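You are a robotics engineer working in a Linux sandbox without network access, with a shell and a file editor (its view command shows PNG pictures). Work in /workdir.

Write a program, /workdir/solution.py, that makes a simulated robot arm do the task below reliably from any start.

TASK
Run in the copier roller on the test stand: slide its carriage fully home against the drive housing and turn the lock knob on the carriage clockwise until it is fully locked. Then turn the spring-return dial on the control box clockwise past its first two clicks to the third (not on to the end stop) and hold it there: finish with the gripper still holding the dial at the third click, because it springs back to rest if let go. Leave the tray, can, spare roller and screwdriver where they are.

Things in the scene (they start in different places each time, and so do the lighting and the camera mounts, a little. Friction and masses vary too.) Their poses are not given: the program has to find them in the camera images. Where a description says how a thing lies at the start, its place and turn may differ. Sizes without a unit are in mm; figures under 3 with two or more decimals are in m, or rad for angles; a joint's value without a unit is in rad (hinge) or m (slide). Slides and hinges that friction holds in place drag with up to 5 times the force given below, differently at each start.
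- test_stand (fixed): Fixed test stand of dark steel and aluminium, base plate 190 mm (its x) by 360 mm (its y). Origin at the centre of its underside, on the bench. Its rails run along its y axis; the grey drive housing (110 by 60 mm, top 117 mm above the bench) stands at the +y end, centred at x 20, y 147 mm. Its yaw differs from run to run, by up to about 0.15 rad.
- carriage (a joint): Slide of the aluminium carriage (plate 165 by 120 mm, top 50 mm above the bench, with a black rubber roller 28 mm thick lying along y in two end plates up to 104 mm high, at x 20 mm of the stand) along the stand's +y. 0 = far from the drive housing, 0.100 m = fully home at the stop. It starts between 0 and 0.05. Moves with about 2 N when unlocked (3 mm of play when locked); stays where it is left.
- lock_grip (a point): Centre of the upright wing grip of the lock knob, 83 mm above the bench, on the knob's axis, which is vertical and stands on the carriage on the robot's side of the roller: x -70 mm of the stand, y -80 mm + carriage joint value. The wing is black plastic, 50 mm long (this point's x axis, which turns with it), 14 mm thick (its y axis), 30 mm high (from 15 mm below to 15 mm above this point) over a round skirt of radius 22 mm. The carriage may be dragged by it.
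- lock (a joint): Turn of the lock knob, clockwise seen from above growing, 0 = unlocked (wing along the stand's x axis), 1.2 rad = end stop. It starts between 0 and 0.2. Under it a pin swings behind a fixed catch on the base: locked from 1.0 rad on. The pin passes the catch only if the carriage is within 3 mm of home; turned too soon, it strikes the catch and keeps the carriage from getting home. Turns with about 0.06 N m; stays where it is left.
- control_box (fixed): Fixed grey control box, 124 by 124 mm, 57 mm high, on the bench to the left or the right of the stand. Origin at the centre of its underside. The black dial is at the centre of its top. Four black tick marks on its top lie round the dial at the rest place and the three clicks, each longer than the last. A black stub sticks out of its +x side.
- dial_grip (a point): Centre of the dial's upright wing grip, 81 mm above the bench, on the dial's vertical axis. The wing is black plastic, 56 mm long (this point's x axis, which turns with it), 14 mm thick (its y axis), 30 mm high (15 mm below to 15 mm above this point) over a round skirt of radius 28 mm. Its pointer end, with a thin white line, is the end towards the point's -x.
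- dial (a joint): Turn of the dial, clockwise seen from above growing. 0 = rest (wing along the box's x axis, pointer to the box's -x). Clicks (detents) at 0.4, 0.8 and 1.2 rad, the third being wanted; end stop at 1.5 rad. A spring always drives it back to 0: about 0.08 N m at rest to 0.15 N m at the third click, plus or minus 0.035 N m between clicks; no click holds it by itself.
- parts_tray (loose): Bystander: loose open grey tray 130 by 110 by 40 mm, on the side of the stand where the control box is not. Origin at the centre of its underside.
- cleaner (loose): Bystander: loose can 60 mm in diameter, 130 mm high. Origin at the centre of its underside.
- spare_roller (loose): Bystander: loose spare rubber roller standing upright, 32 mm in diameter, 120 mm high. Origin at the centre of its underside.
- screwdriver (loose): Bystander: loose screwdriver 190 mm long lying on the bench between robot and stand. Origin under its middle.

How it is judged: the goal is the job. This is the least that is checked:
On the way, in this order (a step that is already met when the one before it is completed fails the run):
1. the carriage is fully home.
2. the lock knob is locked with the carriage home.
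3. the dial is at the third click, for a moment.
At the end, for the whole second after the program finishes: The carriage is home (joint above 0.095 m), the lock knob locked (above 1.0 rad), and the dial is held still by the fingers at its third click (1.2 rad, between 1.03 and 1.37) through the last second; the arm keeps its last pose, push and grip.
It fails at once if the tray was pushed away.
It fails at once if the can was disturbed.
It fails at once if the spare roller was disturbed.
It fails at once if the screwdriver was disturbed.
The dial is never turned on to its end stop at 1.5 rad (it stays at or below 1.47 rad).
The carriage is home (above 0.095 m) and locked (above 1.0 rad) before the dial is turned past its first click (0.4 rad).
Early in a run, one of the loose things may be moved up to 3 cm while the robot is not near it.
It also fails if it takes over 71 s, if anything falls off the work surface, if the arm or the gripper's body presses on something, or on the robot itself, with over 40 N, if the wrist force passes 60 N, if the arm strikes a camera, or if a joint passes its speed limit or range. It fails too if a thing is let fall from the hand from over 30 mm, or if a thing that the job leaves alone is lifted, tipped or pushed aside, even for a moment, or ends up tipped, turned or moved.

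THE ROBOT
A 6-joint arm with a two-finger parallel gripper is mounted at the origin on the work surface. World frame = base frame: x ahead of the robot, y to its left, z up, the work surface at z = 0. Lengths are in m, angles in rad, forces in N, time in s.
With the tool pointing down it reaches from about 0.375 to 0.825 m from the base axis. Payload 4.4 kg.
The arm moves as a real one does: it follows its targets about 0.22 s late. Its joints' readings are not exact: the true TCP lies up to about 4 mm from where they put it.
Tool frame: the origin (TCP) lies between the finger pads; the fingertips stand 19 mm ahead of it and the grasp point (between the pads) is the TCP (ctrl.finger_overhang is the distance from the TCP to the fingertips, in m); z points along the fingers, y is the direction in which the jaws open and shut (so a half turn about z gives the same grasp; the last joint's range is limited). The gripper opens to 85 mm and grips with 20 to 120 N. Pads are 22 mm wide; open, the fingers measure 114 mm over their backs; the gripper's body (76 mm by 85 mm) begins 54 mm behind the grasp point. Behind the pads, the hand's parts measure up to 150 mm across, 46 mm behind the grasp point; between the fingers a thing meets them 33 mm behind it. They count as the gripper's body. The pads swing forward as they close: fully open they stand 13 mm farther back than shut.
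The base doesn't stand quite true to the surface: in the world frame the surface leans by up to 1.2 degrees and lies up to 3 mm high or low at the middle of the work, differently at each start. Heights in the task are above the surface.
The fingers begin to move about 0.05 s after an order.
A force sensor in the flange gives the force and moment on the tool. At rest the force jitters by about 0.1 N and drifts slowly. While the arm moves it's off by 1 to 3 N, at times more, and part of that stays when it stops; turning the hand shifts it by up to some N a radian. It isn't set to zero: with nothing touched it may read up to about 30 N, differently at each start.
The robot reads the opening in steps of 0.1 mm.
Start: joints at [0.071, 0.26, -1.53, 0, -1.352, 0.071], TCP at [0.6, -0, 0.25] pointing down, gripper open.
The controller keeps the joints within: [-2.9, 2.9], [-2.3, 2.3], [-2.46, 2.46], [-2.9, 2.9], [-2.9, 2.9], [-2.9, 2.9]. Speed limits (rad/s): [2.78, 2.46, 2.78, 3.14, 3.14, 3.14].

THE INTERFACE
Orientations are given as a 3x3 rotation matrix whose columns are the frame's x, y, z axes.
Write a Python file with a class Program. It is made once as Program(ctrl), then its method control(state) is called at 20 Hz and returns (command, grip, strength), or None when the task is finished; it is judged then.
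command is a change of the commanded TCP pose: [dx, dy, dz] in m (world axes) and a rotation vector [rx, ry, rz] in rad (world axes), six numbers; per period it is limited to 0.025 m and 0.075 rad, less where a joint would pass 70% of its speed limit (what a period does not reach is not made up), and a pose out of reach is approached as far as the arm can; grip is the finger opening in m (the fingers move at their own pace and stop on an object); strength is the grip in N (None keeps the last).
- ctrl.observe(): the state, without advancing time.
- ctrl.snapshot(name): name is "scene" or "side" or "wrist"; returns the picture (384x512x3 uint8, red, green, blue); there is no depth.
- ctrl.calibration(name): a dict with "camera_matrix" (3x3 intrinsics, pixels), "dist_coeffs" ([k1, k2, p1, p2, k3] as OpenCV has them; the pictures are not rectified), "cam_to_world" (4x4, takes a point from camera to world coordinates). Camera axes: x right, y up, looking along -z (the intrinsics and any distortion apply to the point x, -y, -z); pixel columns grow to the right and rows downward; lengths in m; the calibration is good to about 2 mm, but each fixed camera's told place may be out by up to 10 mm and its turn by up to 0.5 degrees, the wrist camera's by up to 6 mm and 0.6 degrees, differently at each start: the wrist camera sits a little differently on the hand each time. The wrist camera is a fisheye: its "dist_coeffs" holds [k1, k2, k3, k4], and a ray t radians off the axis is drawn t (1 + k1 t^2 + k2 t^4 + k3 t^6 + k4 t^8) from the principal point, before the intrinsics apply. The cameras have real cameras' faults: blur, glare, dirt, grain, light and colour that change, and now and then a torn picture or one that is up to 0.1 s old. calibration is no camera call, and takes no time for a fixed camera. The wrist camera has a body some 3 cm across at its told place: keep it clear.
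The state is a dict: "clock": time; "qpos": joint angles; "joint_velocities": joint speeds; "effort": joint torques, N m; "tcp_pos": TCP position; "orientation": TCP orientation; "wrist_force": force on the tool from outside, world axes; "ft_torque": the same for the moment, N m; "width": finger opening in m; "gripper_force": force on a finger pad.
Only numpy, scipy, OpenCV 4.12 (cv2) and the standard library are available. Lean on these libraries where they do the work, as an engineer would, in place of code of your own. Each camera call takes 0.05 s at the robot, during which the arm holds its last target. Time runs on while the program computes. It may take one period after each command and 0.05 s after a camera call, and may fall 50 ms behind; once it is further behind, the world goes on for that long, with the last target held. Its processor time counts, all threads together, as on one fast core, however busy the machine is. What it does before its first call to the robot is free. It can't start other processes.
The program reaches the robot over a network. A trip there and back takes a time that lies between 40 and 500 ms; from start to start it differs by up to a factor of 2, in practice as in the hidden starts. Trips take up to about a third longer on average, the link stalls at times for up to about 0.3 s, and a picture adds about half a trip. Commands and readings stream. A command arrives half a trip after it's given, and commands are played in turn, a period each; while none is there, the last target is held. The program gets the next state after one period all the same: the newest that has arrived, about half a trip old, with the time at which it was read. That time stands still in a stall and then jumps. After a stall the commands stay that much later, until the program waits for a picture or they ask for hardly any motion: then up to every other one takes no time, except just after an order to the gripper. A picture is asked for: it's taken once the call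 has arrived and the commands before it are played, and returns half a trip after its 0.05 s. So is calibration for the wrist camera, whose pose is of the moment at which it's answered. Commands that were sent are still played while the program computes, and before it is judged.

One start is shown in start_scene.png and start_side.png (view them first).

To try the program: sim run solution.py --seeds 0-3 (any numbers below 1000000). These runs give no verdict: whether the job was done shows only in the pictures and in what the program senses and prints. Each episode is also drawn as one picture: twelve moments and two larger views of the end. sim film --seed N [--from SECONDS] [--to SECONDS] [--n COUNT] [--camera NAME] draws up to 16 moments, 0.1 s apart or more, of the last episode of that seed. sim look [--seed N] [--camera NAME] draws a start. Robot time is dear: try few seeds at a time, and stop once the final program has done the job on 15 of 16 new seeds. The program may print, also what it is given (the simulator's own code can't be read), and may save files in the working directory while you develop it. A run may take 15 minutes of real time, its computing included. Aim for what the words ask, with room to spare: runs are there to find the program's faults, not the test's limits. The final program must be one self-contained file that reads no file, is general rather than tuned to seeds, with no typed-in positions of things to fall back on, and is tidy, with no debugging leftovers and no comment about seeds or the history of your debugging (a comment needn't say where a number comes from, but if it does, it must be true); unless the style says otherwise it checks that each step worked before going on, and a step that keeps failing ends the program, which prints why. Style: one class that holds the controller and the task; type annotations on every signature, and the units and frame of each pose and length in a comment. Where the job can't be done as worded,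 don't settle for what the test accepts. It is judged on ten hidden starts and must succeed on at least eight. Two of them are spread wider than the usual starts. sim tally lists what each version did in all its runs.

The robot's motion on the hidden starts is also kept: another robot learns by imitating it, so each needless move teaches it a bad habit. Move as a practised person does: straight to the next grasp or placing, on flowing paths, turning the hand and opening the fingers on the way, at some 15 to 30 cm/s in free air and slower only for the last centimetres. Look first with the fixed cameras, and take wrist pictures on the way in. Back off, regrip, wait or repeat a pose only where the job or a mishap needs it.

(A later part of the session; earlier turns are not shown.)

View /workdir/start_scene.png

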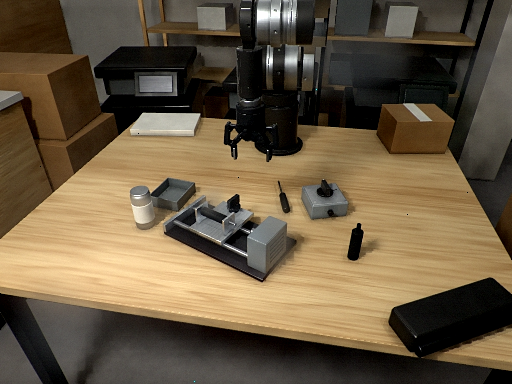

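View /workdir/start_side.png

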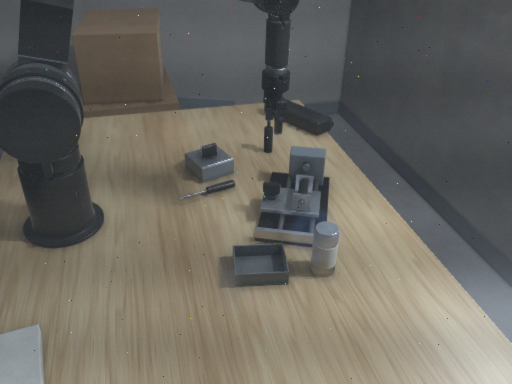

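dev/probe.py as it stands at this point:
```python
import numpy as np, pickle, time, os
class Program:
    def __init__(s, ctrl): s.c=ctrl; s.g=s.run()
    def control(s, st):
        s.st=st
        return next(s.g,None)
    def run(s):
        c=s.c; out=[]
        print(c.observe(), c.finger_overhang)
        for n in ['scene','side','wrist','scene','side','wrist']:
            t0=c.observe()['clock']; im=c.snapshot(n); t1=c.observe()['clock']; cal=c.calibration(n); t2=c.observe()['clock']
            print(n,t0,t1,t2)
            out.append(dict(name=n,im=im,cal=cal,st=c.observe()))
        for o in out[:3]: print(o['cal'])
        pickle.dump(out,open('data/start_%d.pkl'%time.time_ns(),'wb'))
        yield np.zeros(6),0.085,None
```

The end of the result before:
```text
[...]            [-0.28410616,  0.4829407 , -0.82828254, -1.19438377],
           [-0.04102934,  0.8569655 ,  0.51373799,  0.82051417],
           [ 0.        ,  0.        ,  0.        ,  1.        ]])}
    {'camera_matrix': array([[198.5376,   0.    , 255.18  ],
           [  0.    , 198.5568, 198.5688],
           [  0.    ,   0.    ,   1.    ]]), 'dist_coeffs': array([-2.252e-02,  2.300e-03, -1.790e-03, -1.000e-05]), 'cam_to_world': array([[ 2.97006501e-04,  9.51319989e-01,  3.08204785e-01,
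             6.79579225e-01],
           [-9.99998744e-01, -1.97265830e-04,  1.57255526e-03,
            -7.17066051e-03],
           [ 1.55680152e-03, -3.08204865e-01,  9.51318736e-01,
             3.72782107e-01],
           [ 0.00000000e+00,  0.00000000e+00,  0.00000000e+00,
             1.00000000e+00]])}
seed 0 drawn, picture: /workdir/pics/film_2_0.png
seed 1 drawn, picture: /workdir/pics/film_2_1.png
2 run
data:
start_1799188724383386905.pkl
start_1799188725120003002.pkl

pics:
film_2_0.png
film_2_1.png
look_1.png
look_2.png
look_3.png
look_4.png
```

```bash
cd /workdir; cat > dev/v.py <<'E'
import pickle,glob,cv2,numpy as np
fs=sorted(glob.glob('data/start_*.pkl'))
d=pickle.load(open(fs[0],'rb'))
a=cv2.resize(d[2]['im'],None,fx=3,fy=3,interpolation=cv2.INTER_CUBIC)
cv2.imwrite('pics/a.png',a[...,::-1])
a=cv2.resize(d[0]['im'][140:300,110:390],None,fx=5,fy=5,interpolation=cv2.INTER_CUBIC)
b=cv2.resize(d[1]['im'][120:300,120:400],None,fx=5,fy=5,interpolation=cv2.INTER_CUBIC)
cv2.imwrite('pics/b.png',np.vstack([a,b])[...,::-1])
E
python3 dev/v.py
```

View /workdir/pics/a.png

View /workdir/pics/b.png

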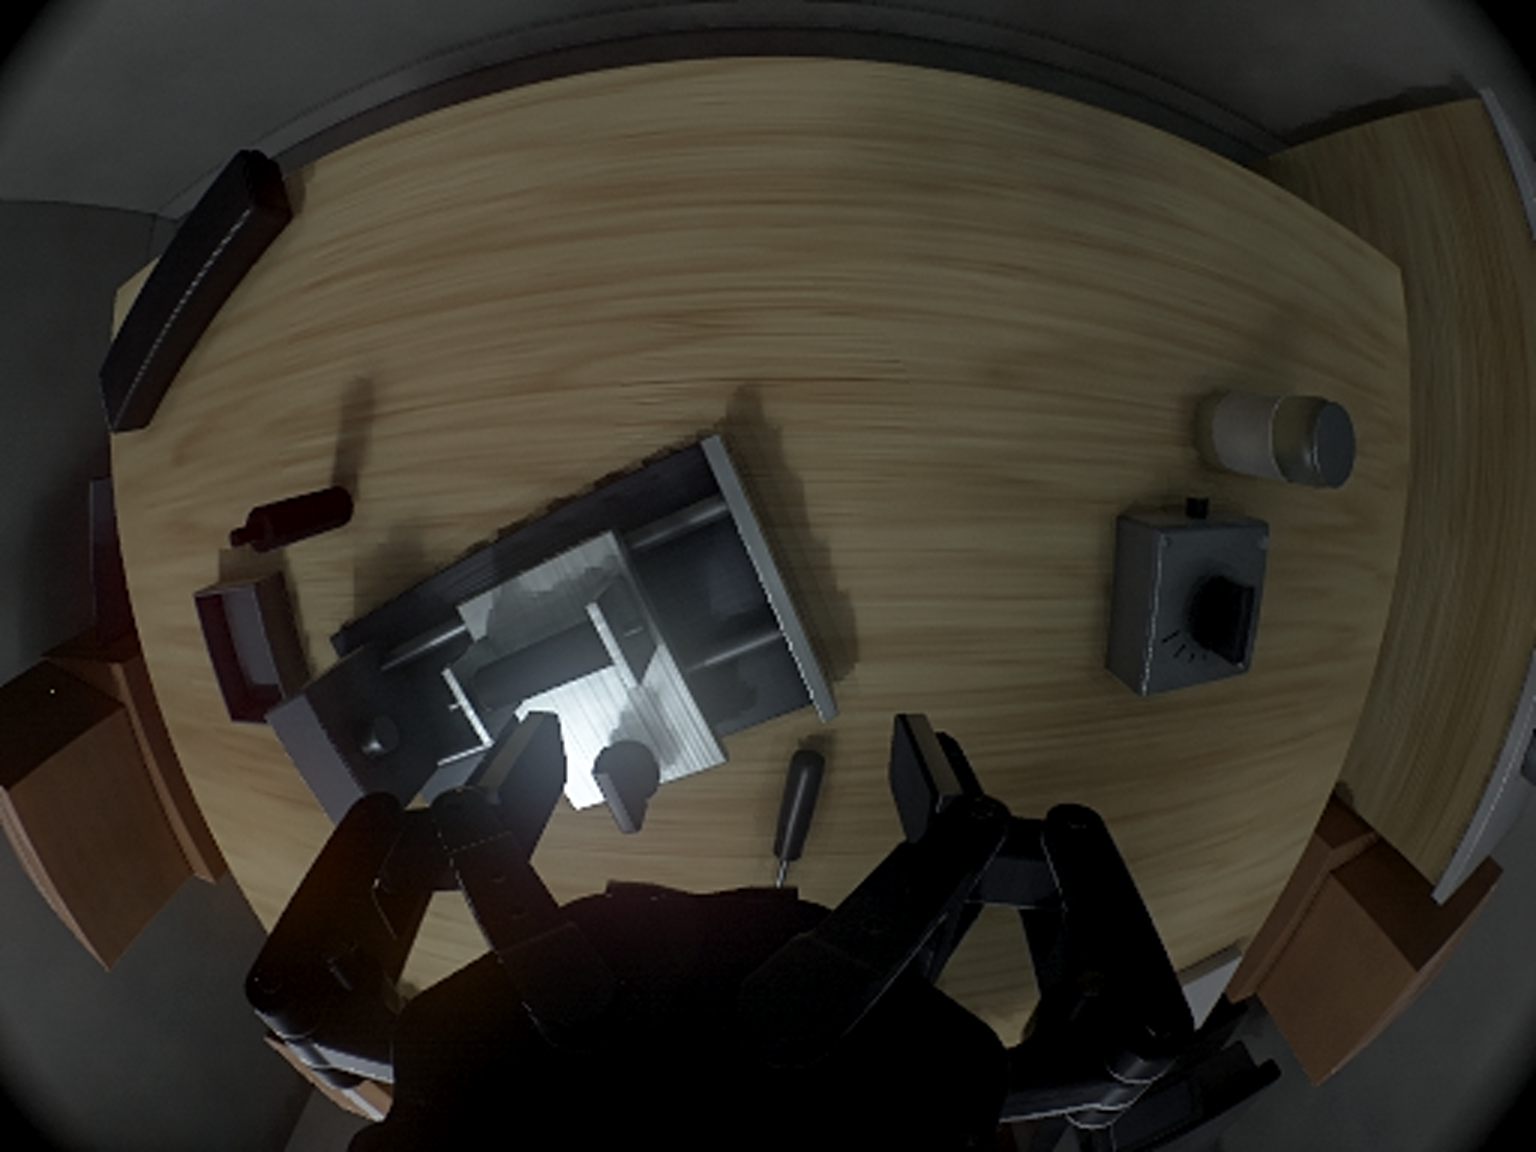

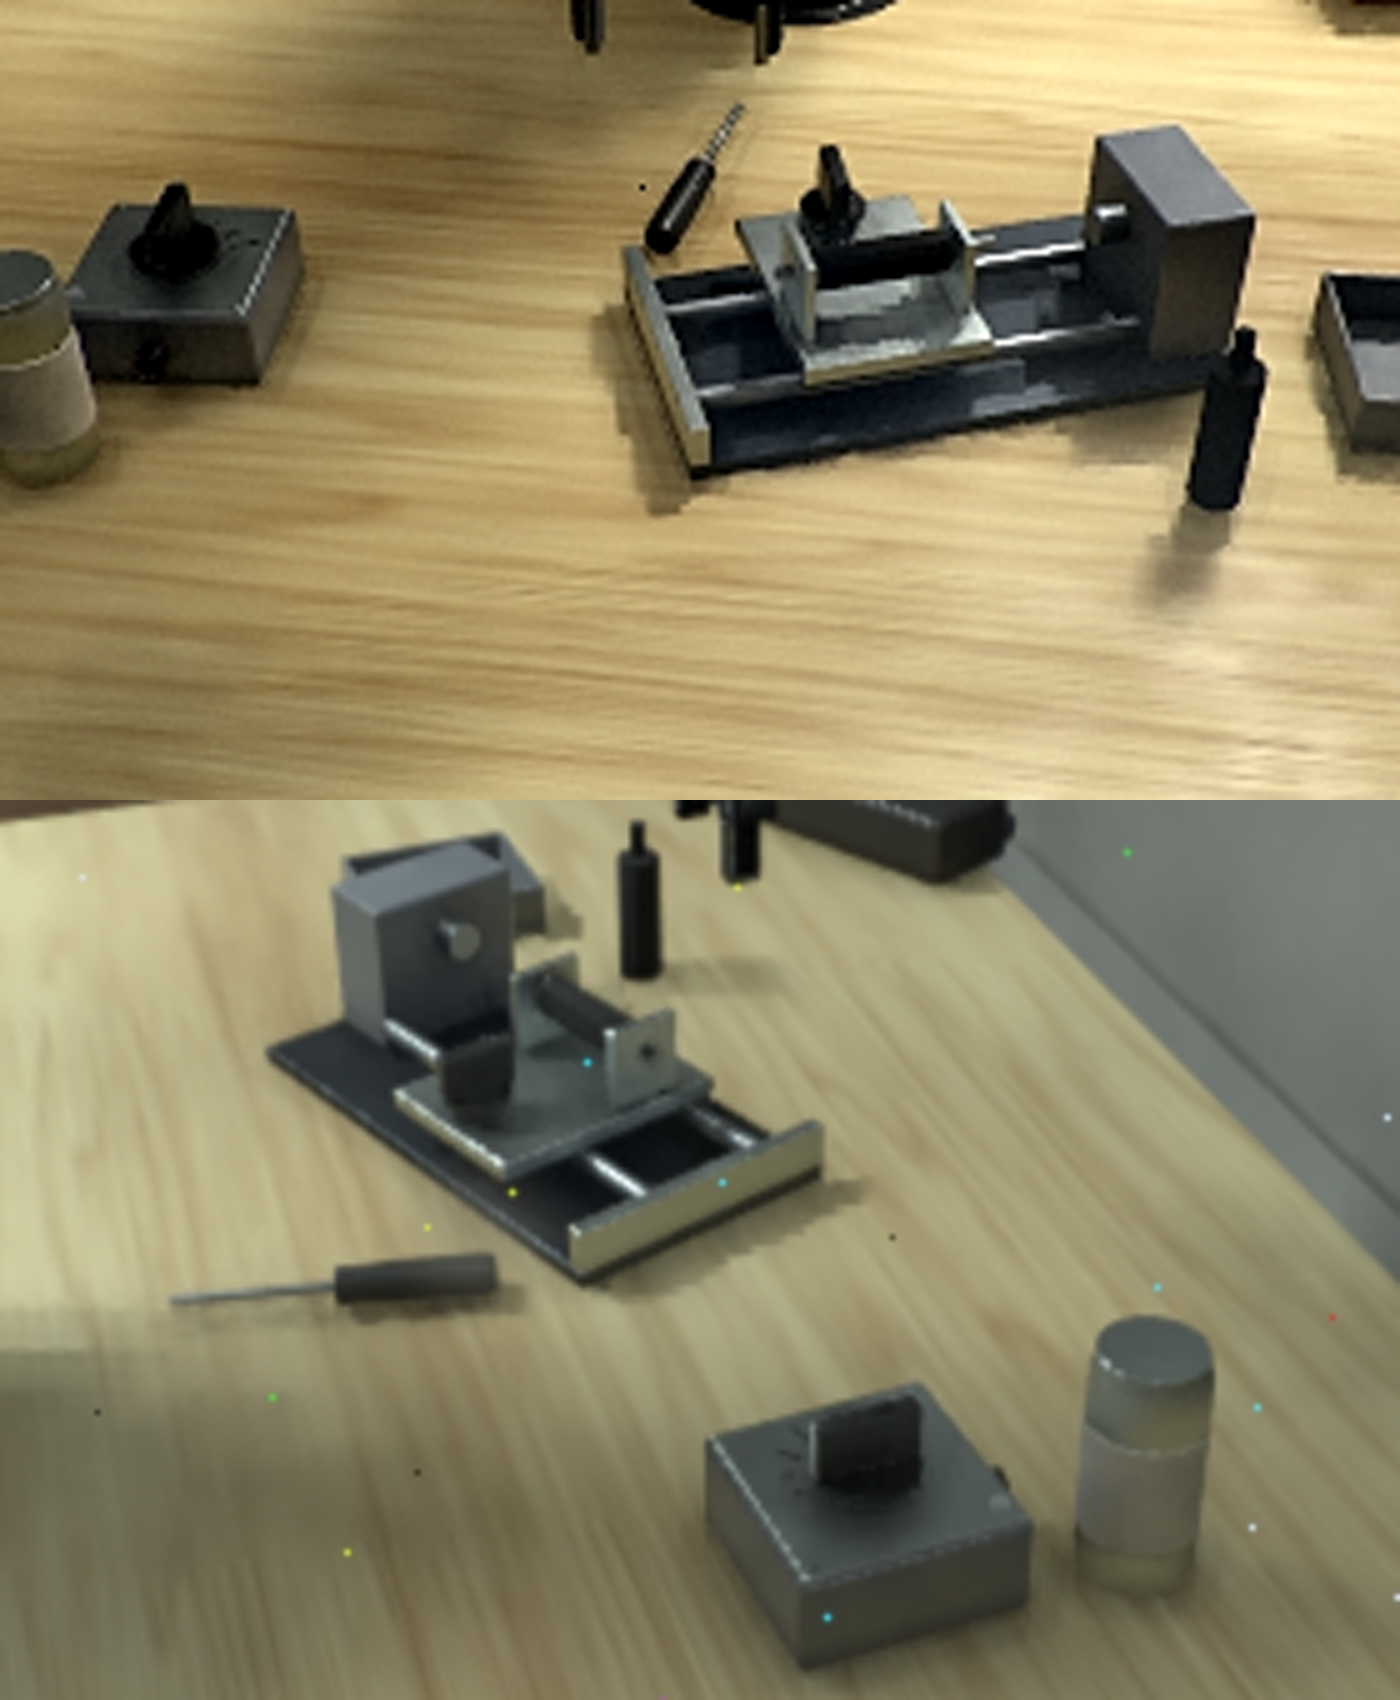

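```bash
cd /workdir; cat > dev/probe.py <<'E'
import numpy as np, pickle, time
class Program:
    def __init__(s, ctrl): s.c=ctrl
    def control(s, st):
        c=s.c; out=[]
        for n in ['scene','side','wrist']:
            im=c.snapshot(n); cal=c.calibration(n)
            out.append(dict(name=n,im=im,cal=cal,st=c.observe()))
        f='data/start_%d.pkl'%time.time_ns(); print('FILE',f)
        pickle.dump(out,open(f,'wb'))
        return None
E
mv data/start_1799188724383386905.pkl data/s1.pkl; mv data/start_1799188725120003002.pkl data/s0.pkl
sim run dev/probe.py --seeds 2-11 > log.txt; awk '/^seed.*ran/{s=$2;sub(":","",s)} /FILE/{print "mv",$2,"data/s" s ".pkl"}' log.txt | sh; grep ran log.txt; ls data
cat > dev/v.py <<'E'
import pickle,glob,cv2,numpy as np
D=[pickle.load(open(f'data/s{i}.pkl','rb')) for i in range(12)]
for k,n in enumerate('abc'):
    cv2.imwrite(f'pics/{n}.png',np.vstack([np.hstack([D[r*3+c][k]['im'] for c in range(3)]) for r in range(4)])[...,::-1])
E
python3 dev/v.py
```

View /workdir/pics/a.png

View /workdir/pics/b.png

View /workdir/pics/c.png

```text
seed 2: ran (2.16 s)
seed 3: ran (2.48 s)
seed 4: ran (2.61 s)
seed 5: ran (2.18 s)
seed 6: ran (2.06 s)
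seed 7: ran (2.43 s)
seed 8: ran (2.7 s)
seed 9: ran (2.51 s)
seed 10: ran (2.07 s)
seed 11: ran (2.44 s)
s0.pkl
s1.pkl
s10.pkl
s11.pkl
s2.pkl
s3.pkl
s4.pkl
s5.pkl
s6.pkl
s7.pkl
s8.pkl
s9.pkl
```

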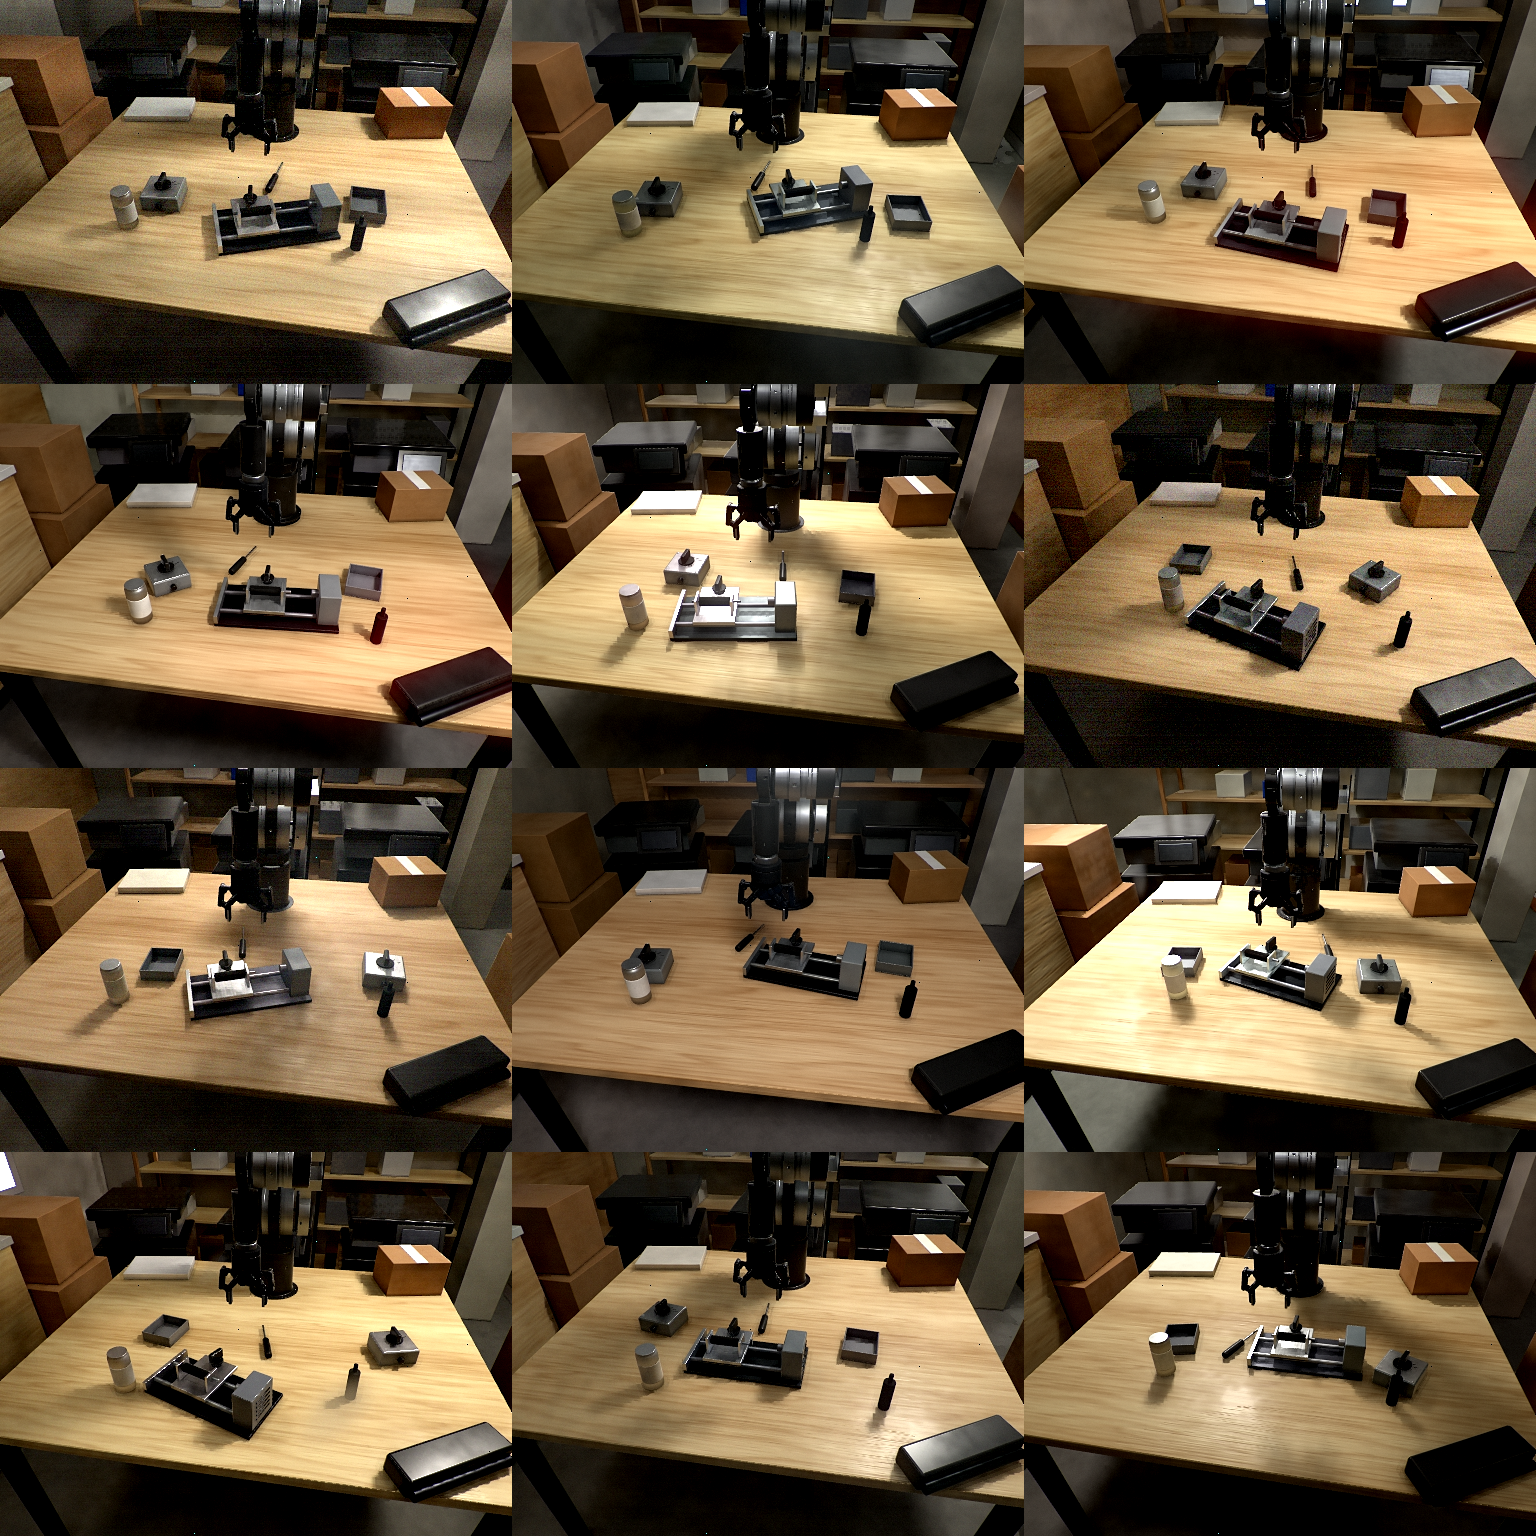

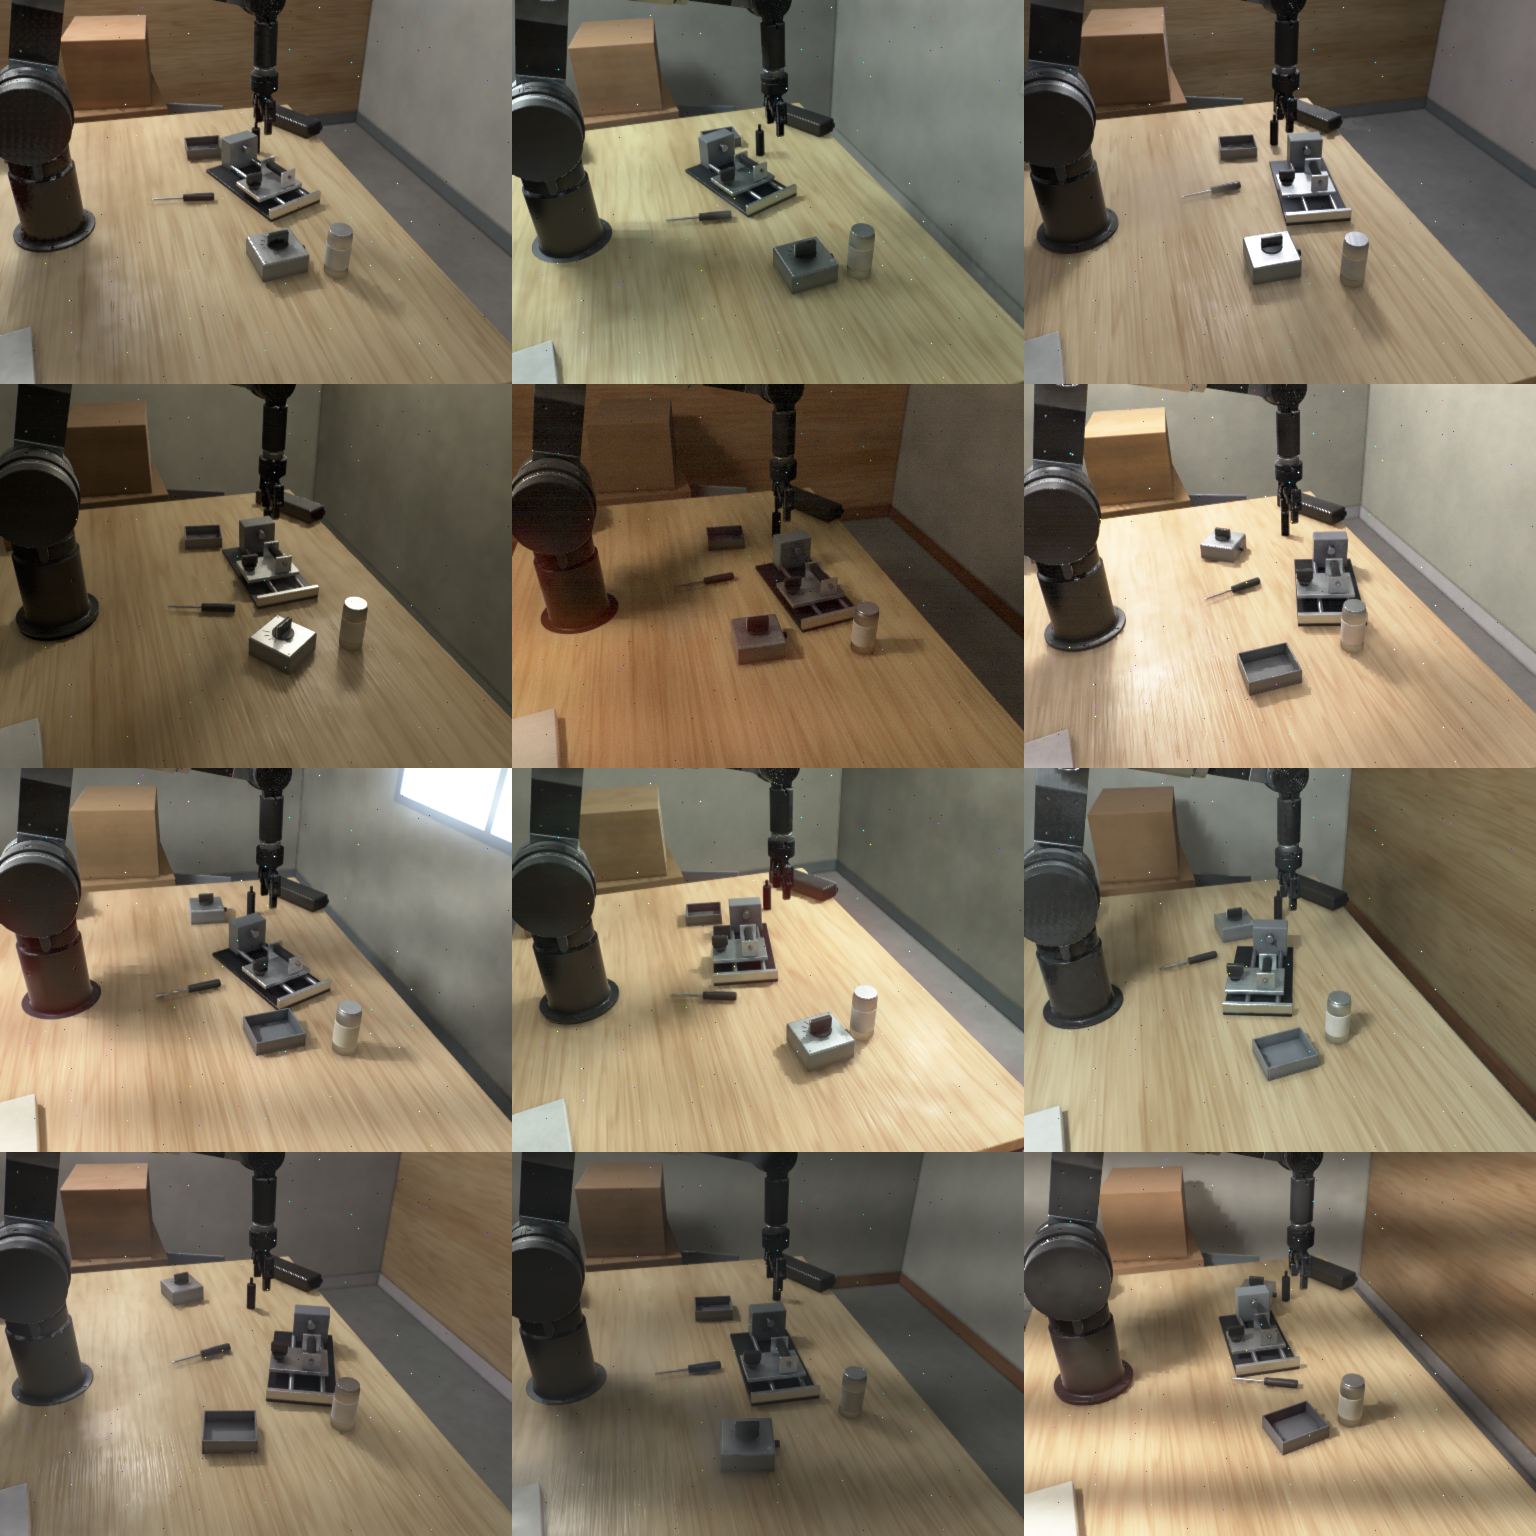

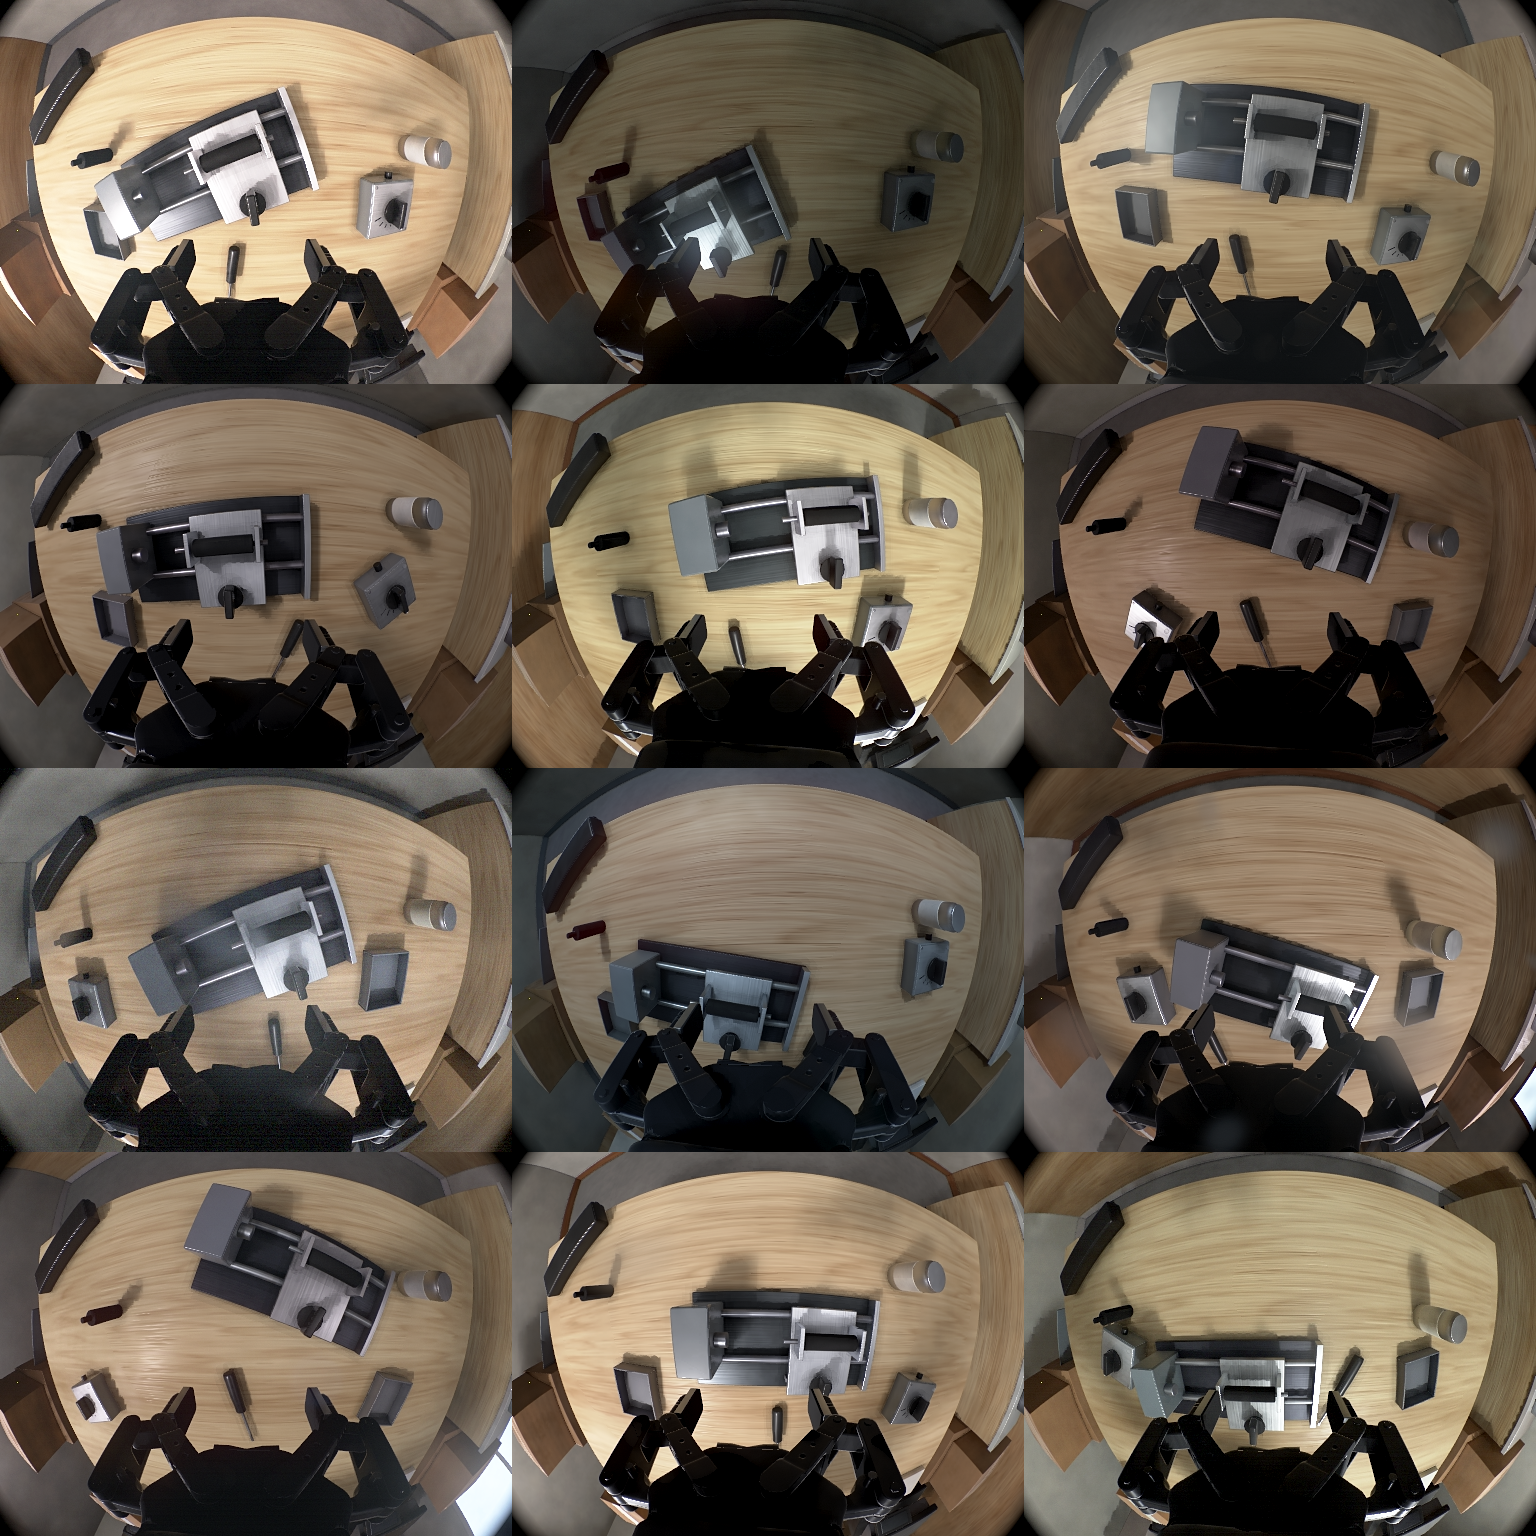

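```bash
cd /workdir; cat > dev/c.py <<'E'
import pickle,cv2,numpy as np
def load(i): return pickle.load(open(f'/workdir/data/s{i}.pkl','rb'))
def proj(o,P):
    c=o['cal'];T=c['cam_to_world'];p=(np.asarray(P,float).reshape(-1,3)-T[:3,3])@T[:3,:3]*[1,-1,-1]
    f=cv2.fisheye.projectPoints if o['name']=='wrist' else cv2.projectPoints
    return f(p[:,None],np.zeros(3),np.zeros(3),c['camera_matrix'],c['dist_coeffs'])[0][:,0]
E
cat > dev/v.py <<'E'
from c import *
T=[]
for i in [0,2,3,4,6,9]:
    o=load(i)[2]; st=o['st']
    im=(255*(o['im']/255.)**.55).astype(np.uint8)
    row=[]
    for s,x0 in((-1,140),(1,285)):
        a=cv2.resize(im[220:290,x0:x0+70],None,fx=6,fy=6,interpolation=cv2.INTER_CUBIC)
        P=np.array([[11,42.7*s,6],[-11,42.7*s,6],[-11,42.7*s,-31.5],[11,42.7*s,-31.5],[11,50*s,6]])/1e3
        for u in proj(o,P@st['orientation'].T+st['tcp_pos']): cv2.circle(a,tuple(((u-[x0,220]+.5)*6).astype(int)),2,(255,0,0),-1)
        row.append(a)
    T.append(np.hstack(row))
cv2.imwrite('pics/a.png',np.vstack([np.hstack(T[i:i+2]) for i in (0,2,4)])[...,::-1])
a=cv2.resize(load(4)[2]['im'][70:280,140:420],None,fx=5,fy=5,interpolation=cv2.INTER_CUBIC)
b=cv2.resize(load(2)[2]['im'][70:220,100:380],None,fx=5,fy=5,interpolation=cv2.INTER_CUBIC)
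cv2.imwrite('pics/b.png',np.vstack([a,b])[...,::-1])
E
python3 dev/v.py
```

View /workdir/pics/a.png

View /workdir/pics/b.png

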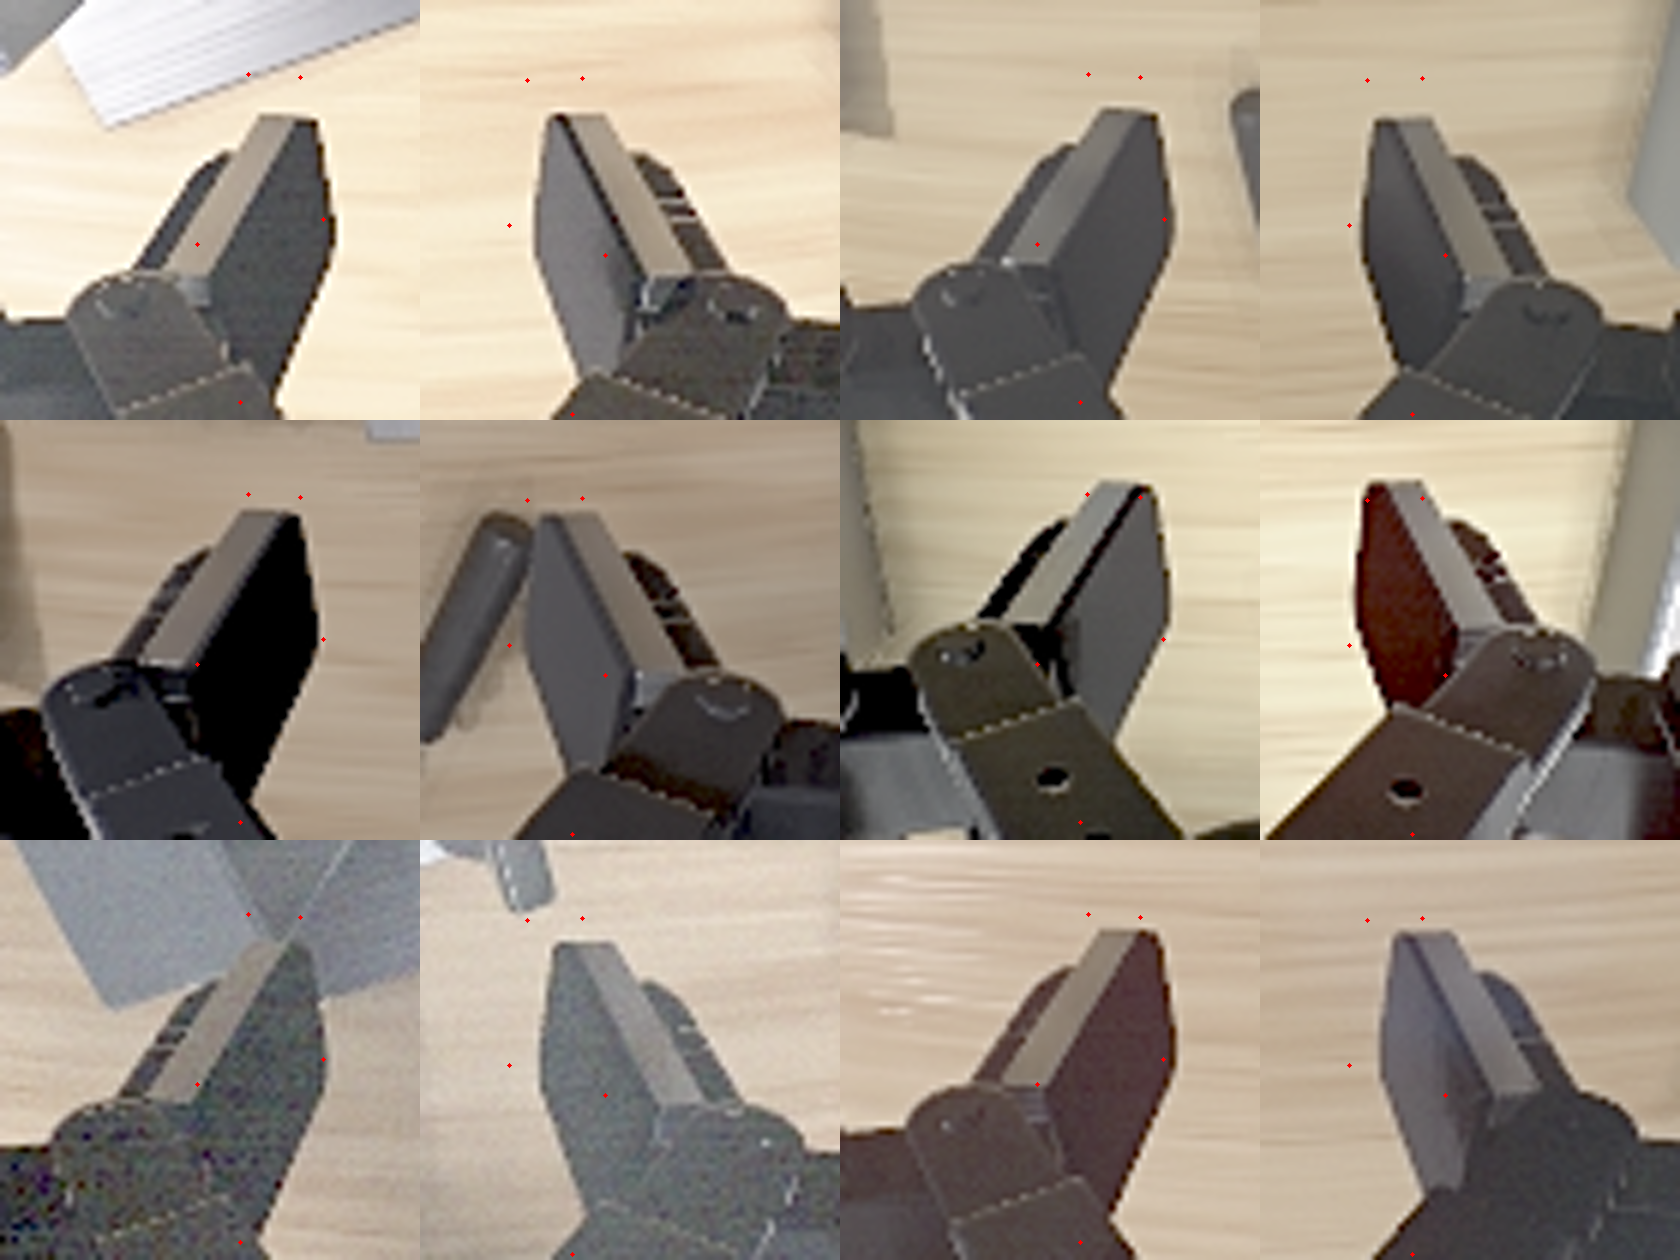

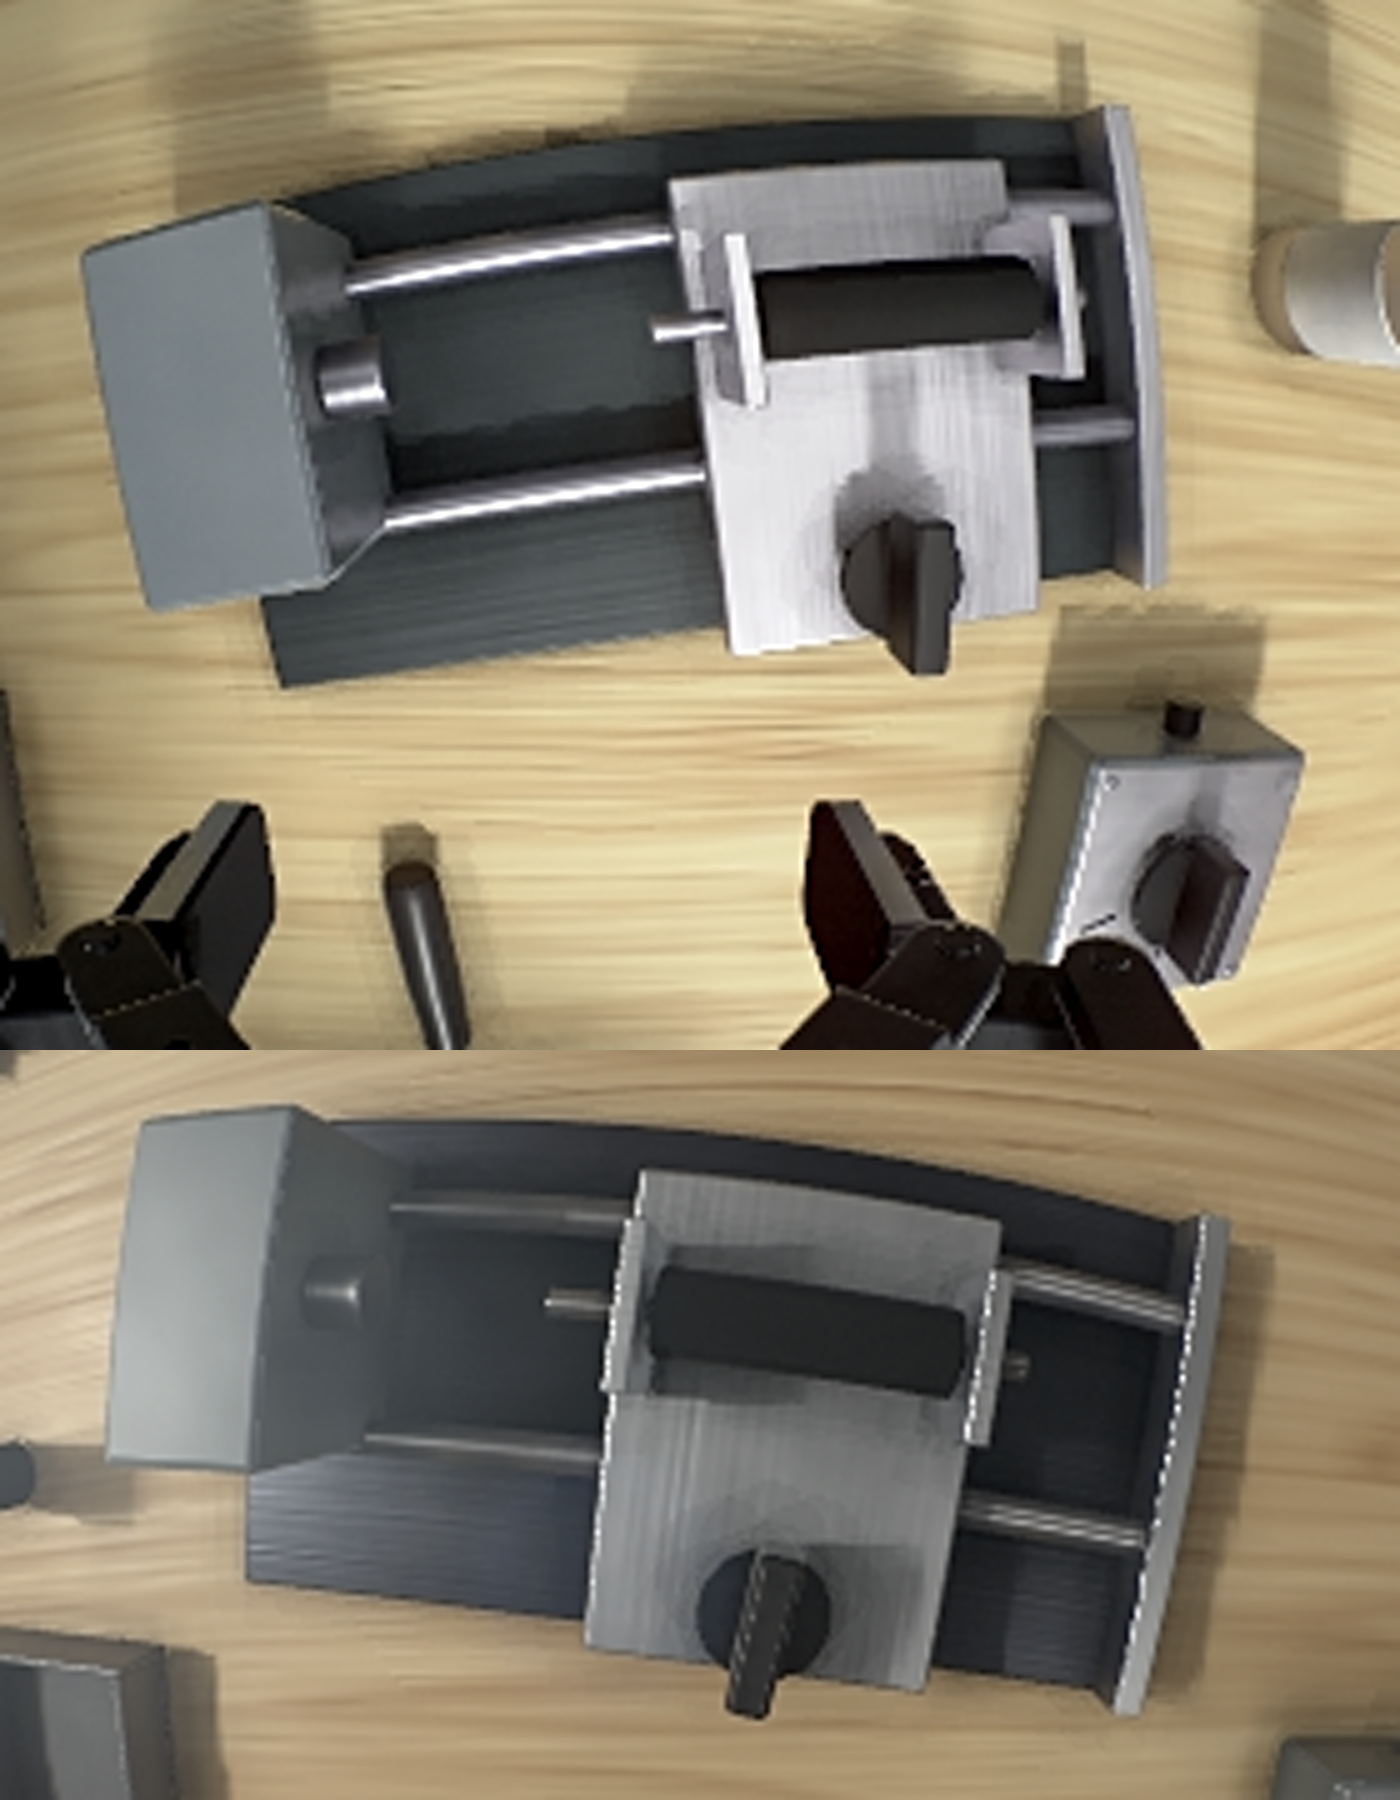

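```bash
cd /workdir; cat > dev/m.py <<'E'
from c import *
from scipy.optimize import least_squares
from scipy.spatial.transform import Rotation as R
o=load(4)[2]
px=lambda u:(np.array(u,float)+.5)/5-.5+[140,70]
P=np.array([[75,177,117],[75,117,117],[-35,117,117],[-35,177,117],[-95,180,12],[-95,-170,12],[95,-170,12]])/1e3
U=px([(82,255),(262,203),(330,582),(150,612),(283,688),(1113,570),(1072,122)])
W=lambda p,P:R.from_rotvec(p[3:]).apply(P)+p[:3]
r=least_squares(lambda p:np.r_[(proj(o,W(p,P))-U).ravel(),p[2]/.004,p[3:5]/.015],[.7,0,0,0,0,0]);p=r.x;print(p,r.fun.round(1))
def bp(u,z): return (least_squares(lambda q:(proj(o,W(p,[*q,z/1e3]))-px(u)).ravel(),[0.01,0.01]).x*1e3).round(1)
for n,z,us in [('carr',50,[(670,180),(1002,160),(1036,608),(730,655)]),('bar',40,[(1105,106),(1128,106),(1165,585),(1146,587)]),('pl',104,[(726,236),(745,235),(768,403),(750,405),(1050,216),(1067,215),(1082,375),(1066,376)]),('wing',98,[(933,597),(920,520),(950,672)]),('roller',88,[(757,272),(765,358),(1035,258),(1040,338)]),('rail',30,[(500,238),(503,262),(540,478),(543,502)]),('skirt',66,[(841,575),(963,575)])]:
    print(n,[tuple(map(float,bp(u,z))) for u in us])
E
python3 dev/m.py
```

```text
[ 0.66240585 -0.0511396  -0.00736798 -0.01454171  0.01015662  0.14698638] [-0.8 -0.1  0.6 -0.6  0.5  0.5 -0.4  0.7 -0.  -0.4 -0.3  0.5  0.2 -0.7
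 -1.8 -1.   0.7]
carr [(70.8, 2.2), (71.0, -116.5), (-92.9, -115.2), (-94.3, 2.8)]
bar [(95.0, -170.1), (95.6, -181.0), (-94.6, -180.7), (-94.3, -171.1)]
pl [(44.6, -5.4), (44.4, -10.7), (-3.7, -10.8), (-3.7, -5.7), (45.2, -105.2), (45.5, -111.2), (-3.6, -110.5), (-3.6, -104.8)]
wing [(-68.4, -57.6), (-43.9, -54.8), (-93.7, -62.5)]
roller [(34.4, -15.4), (8.5, -14.3), (33.2, -105.9), (7.7, -104.5)]
rail [(61.5, 61.8), (52.7, 62.0), (-25.7, 60.9), (-34.4, 61.1)]
skirt [(-66.4, -35.8), (-71.9, -79.7)]
```

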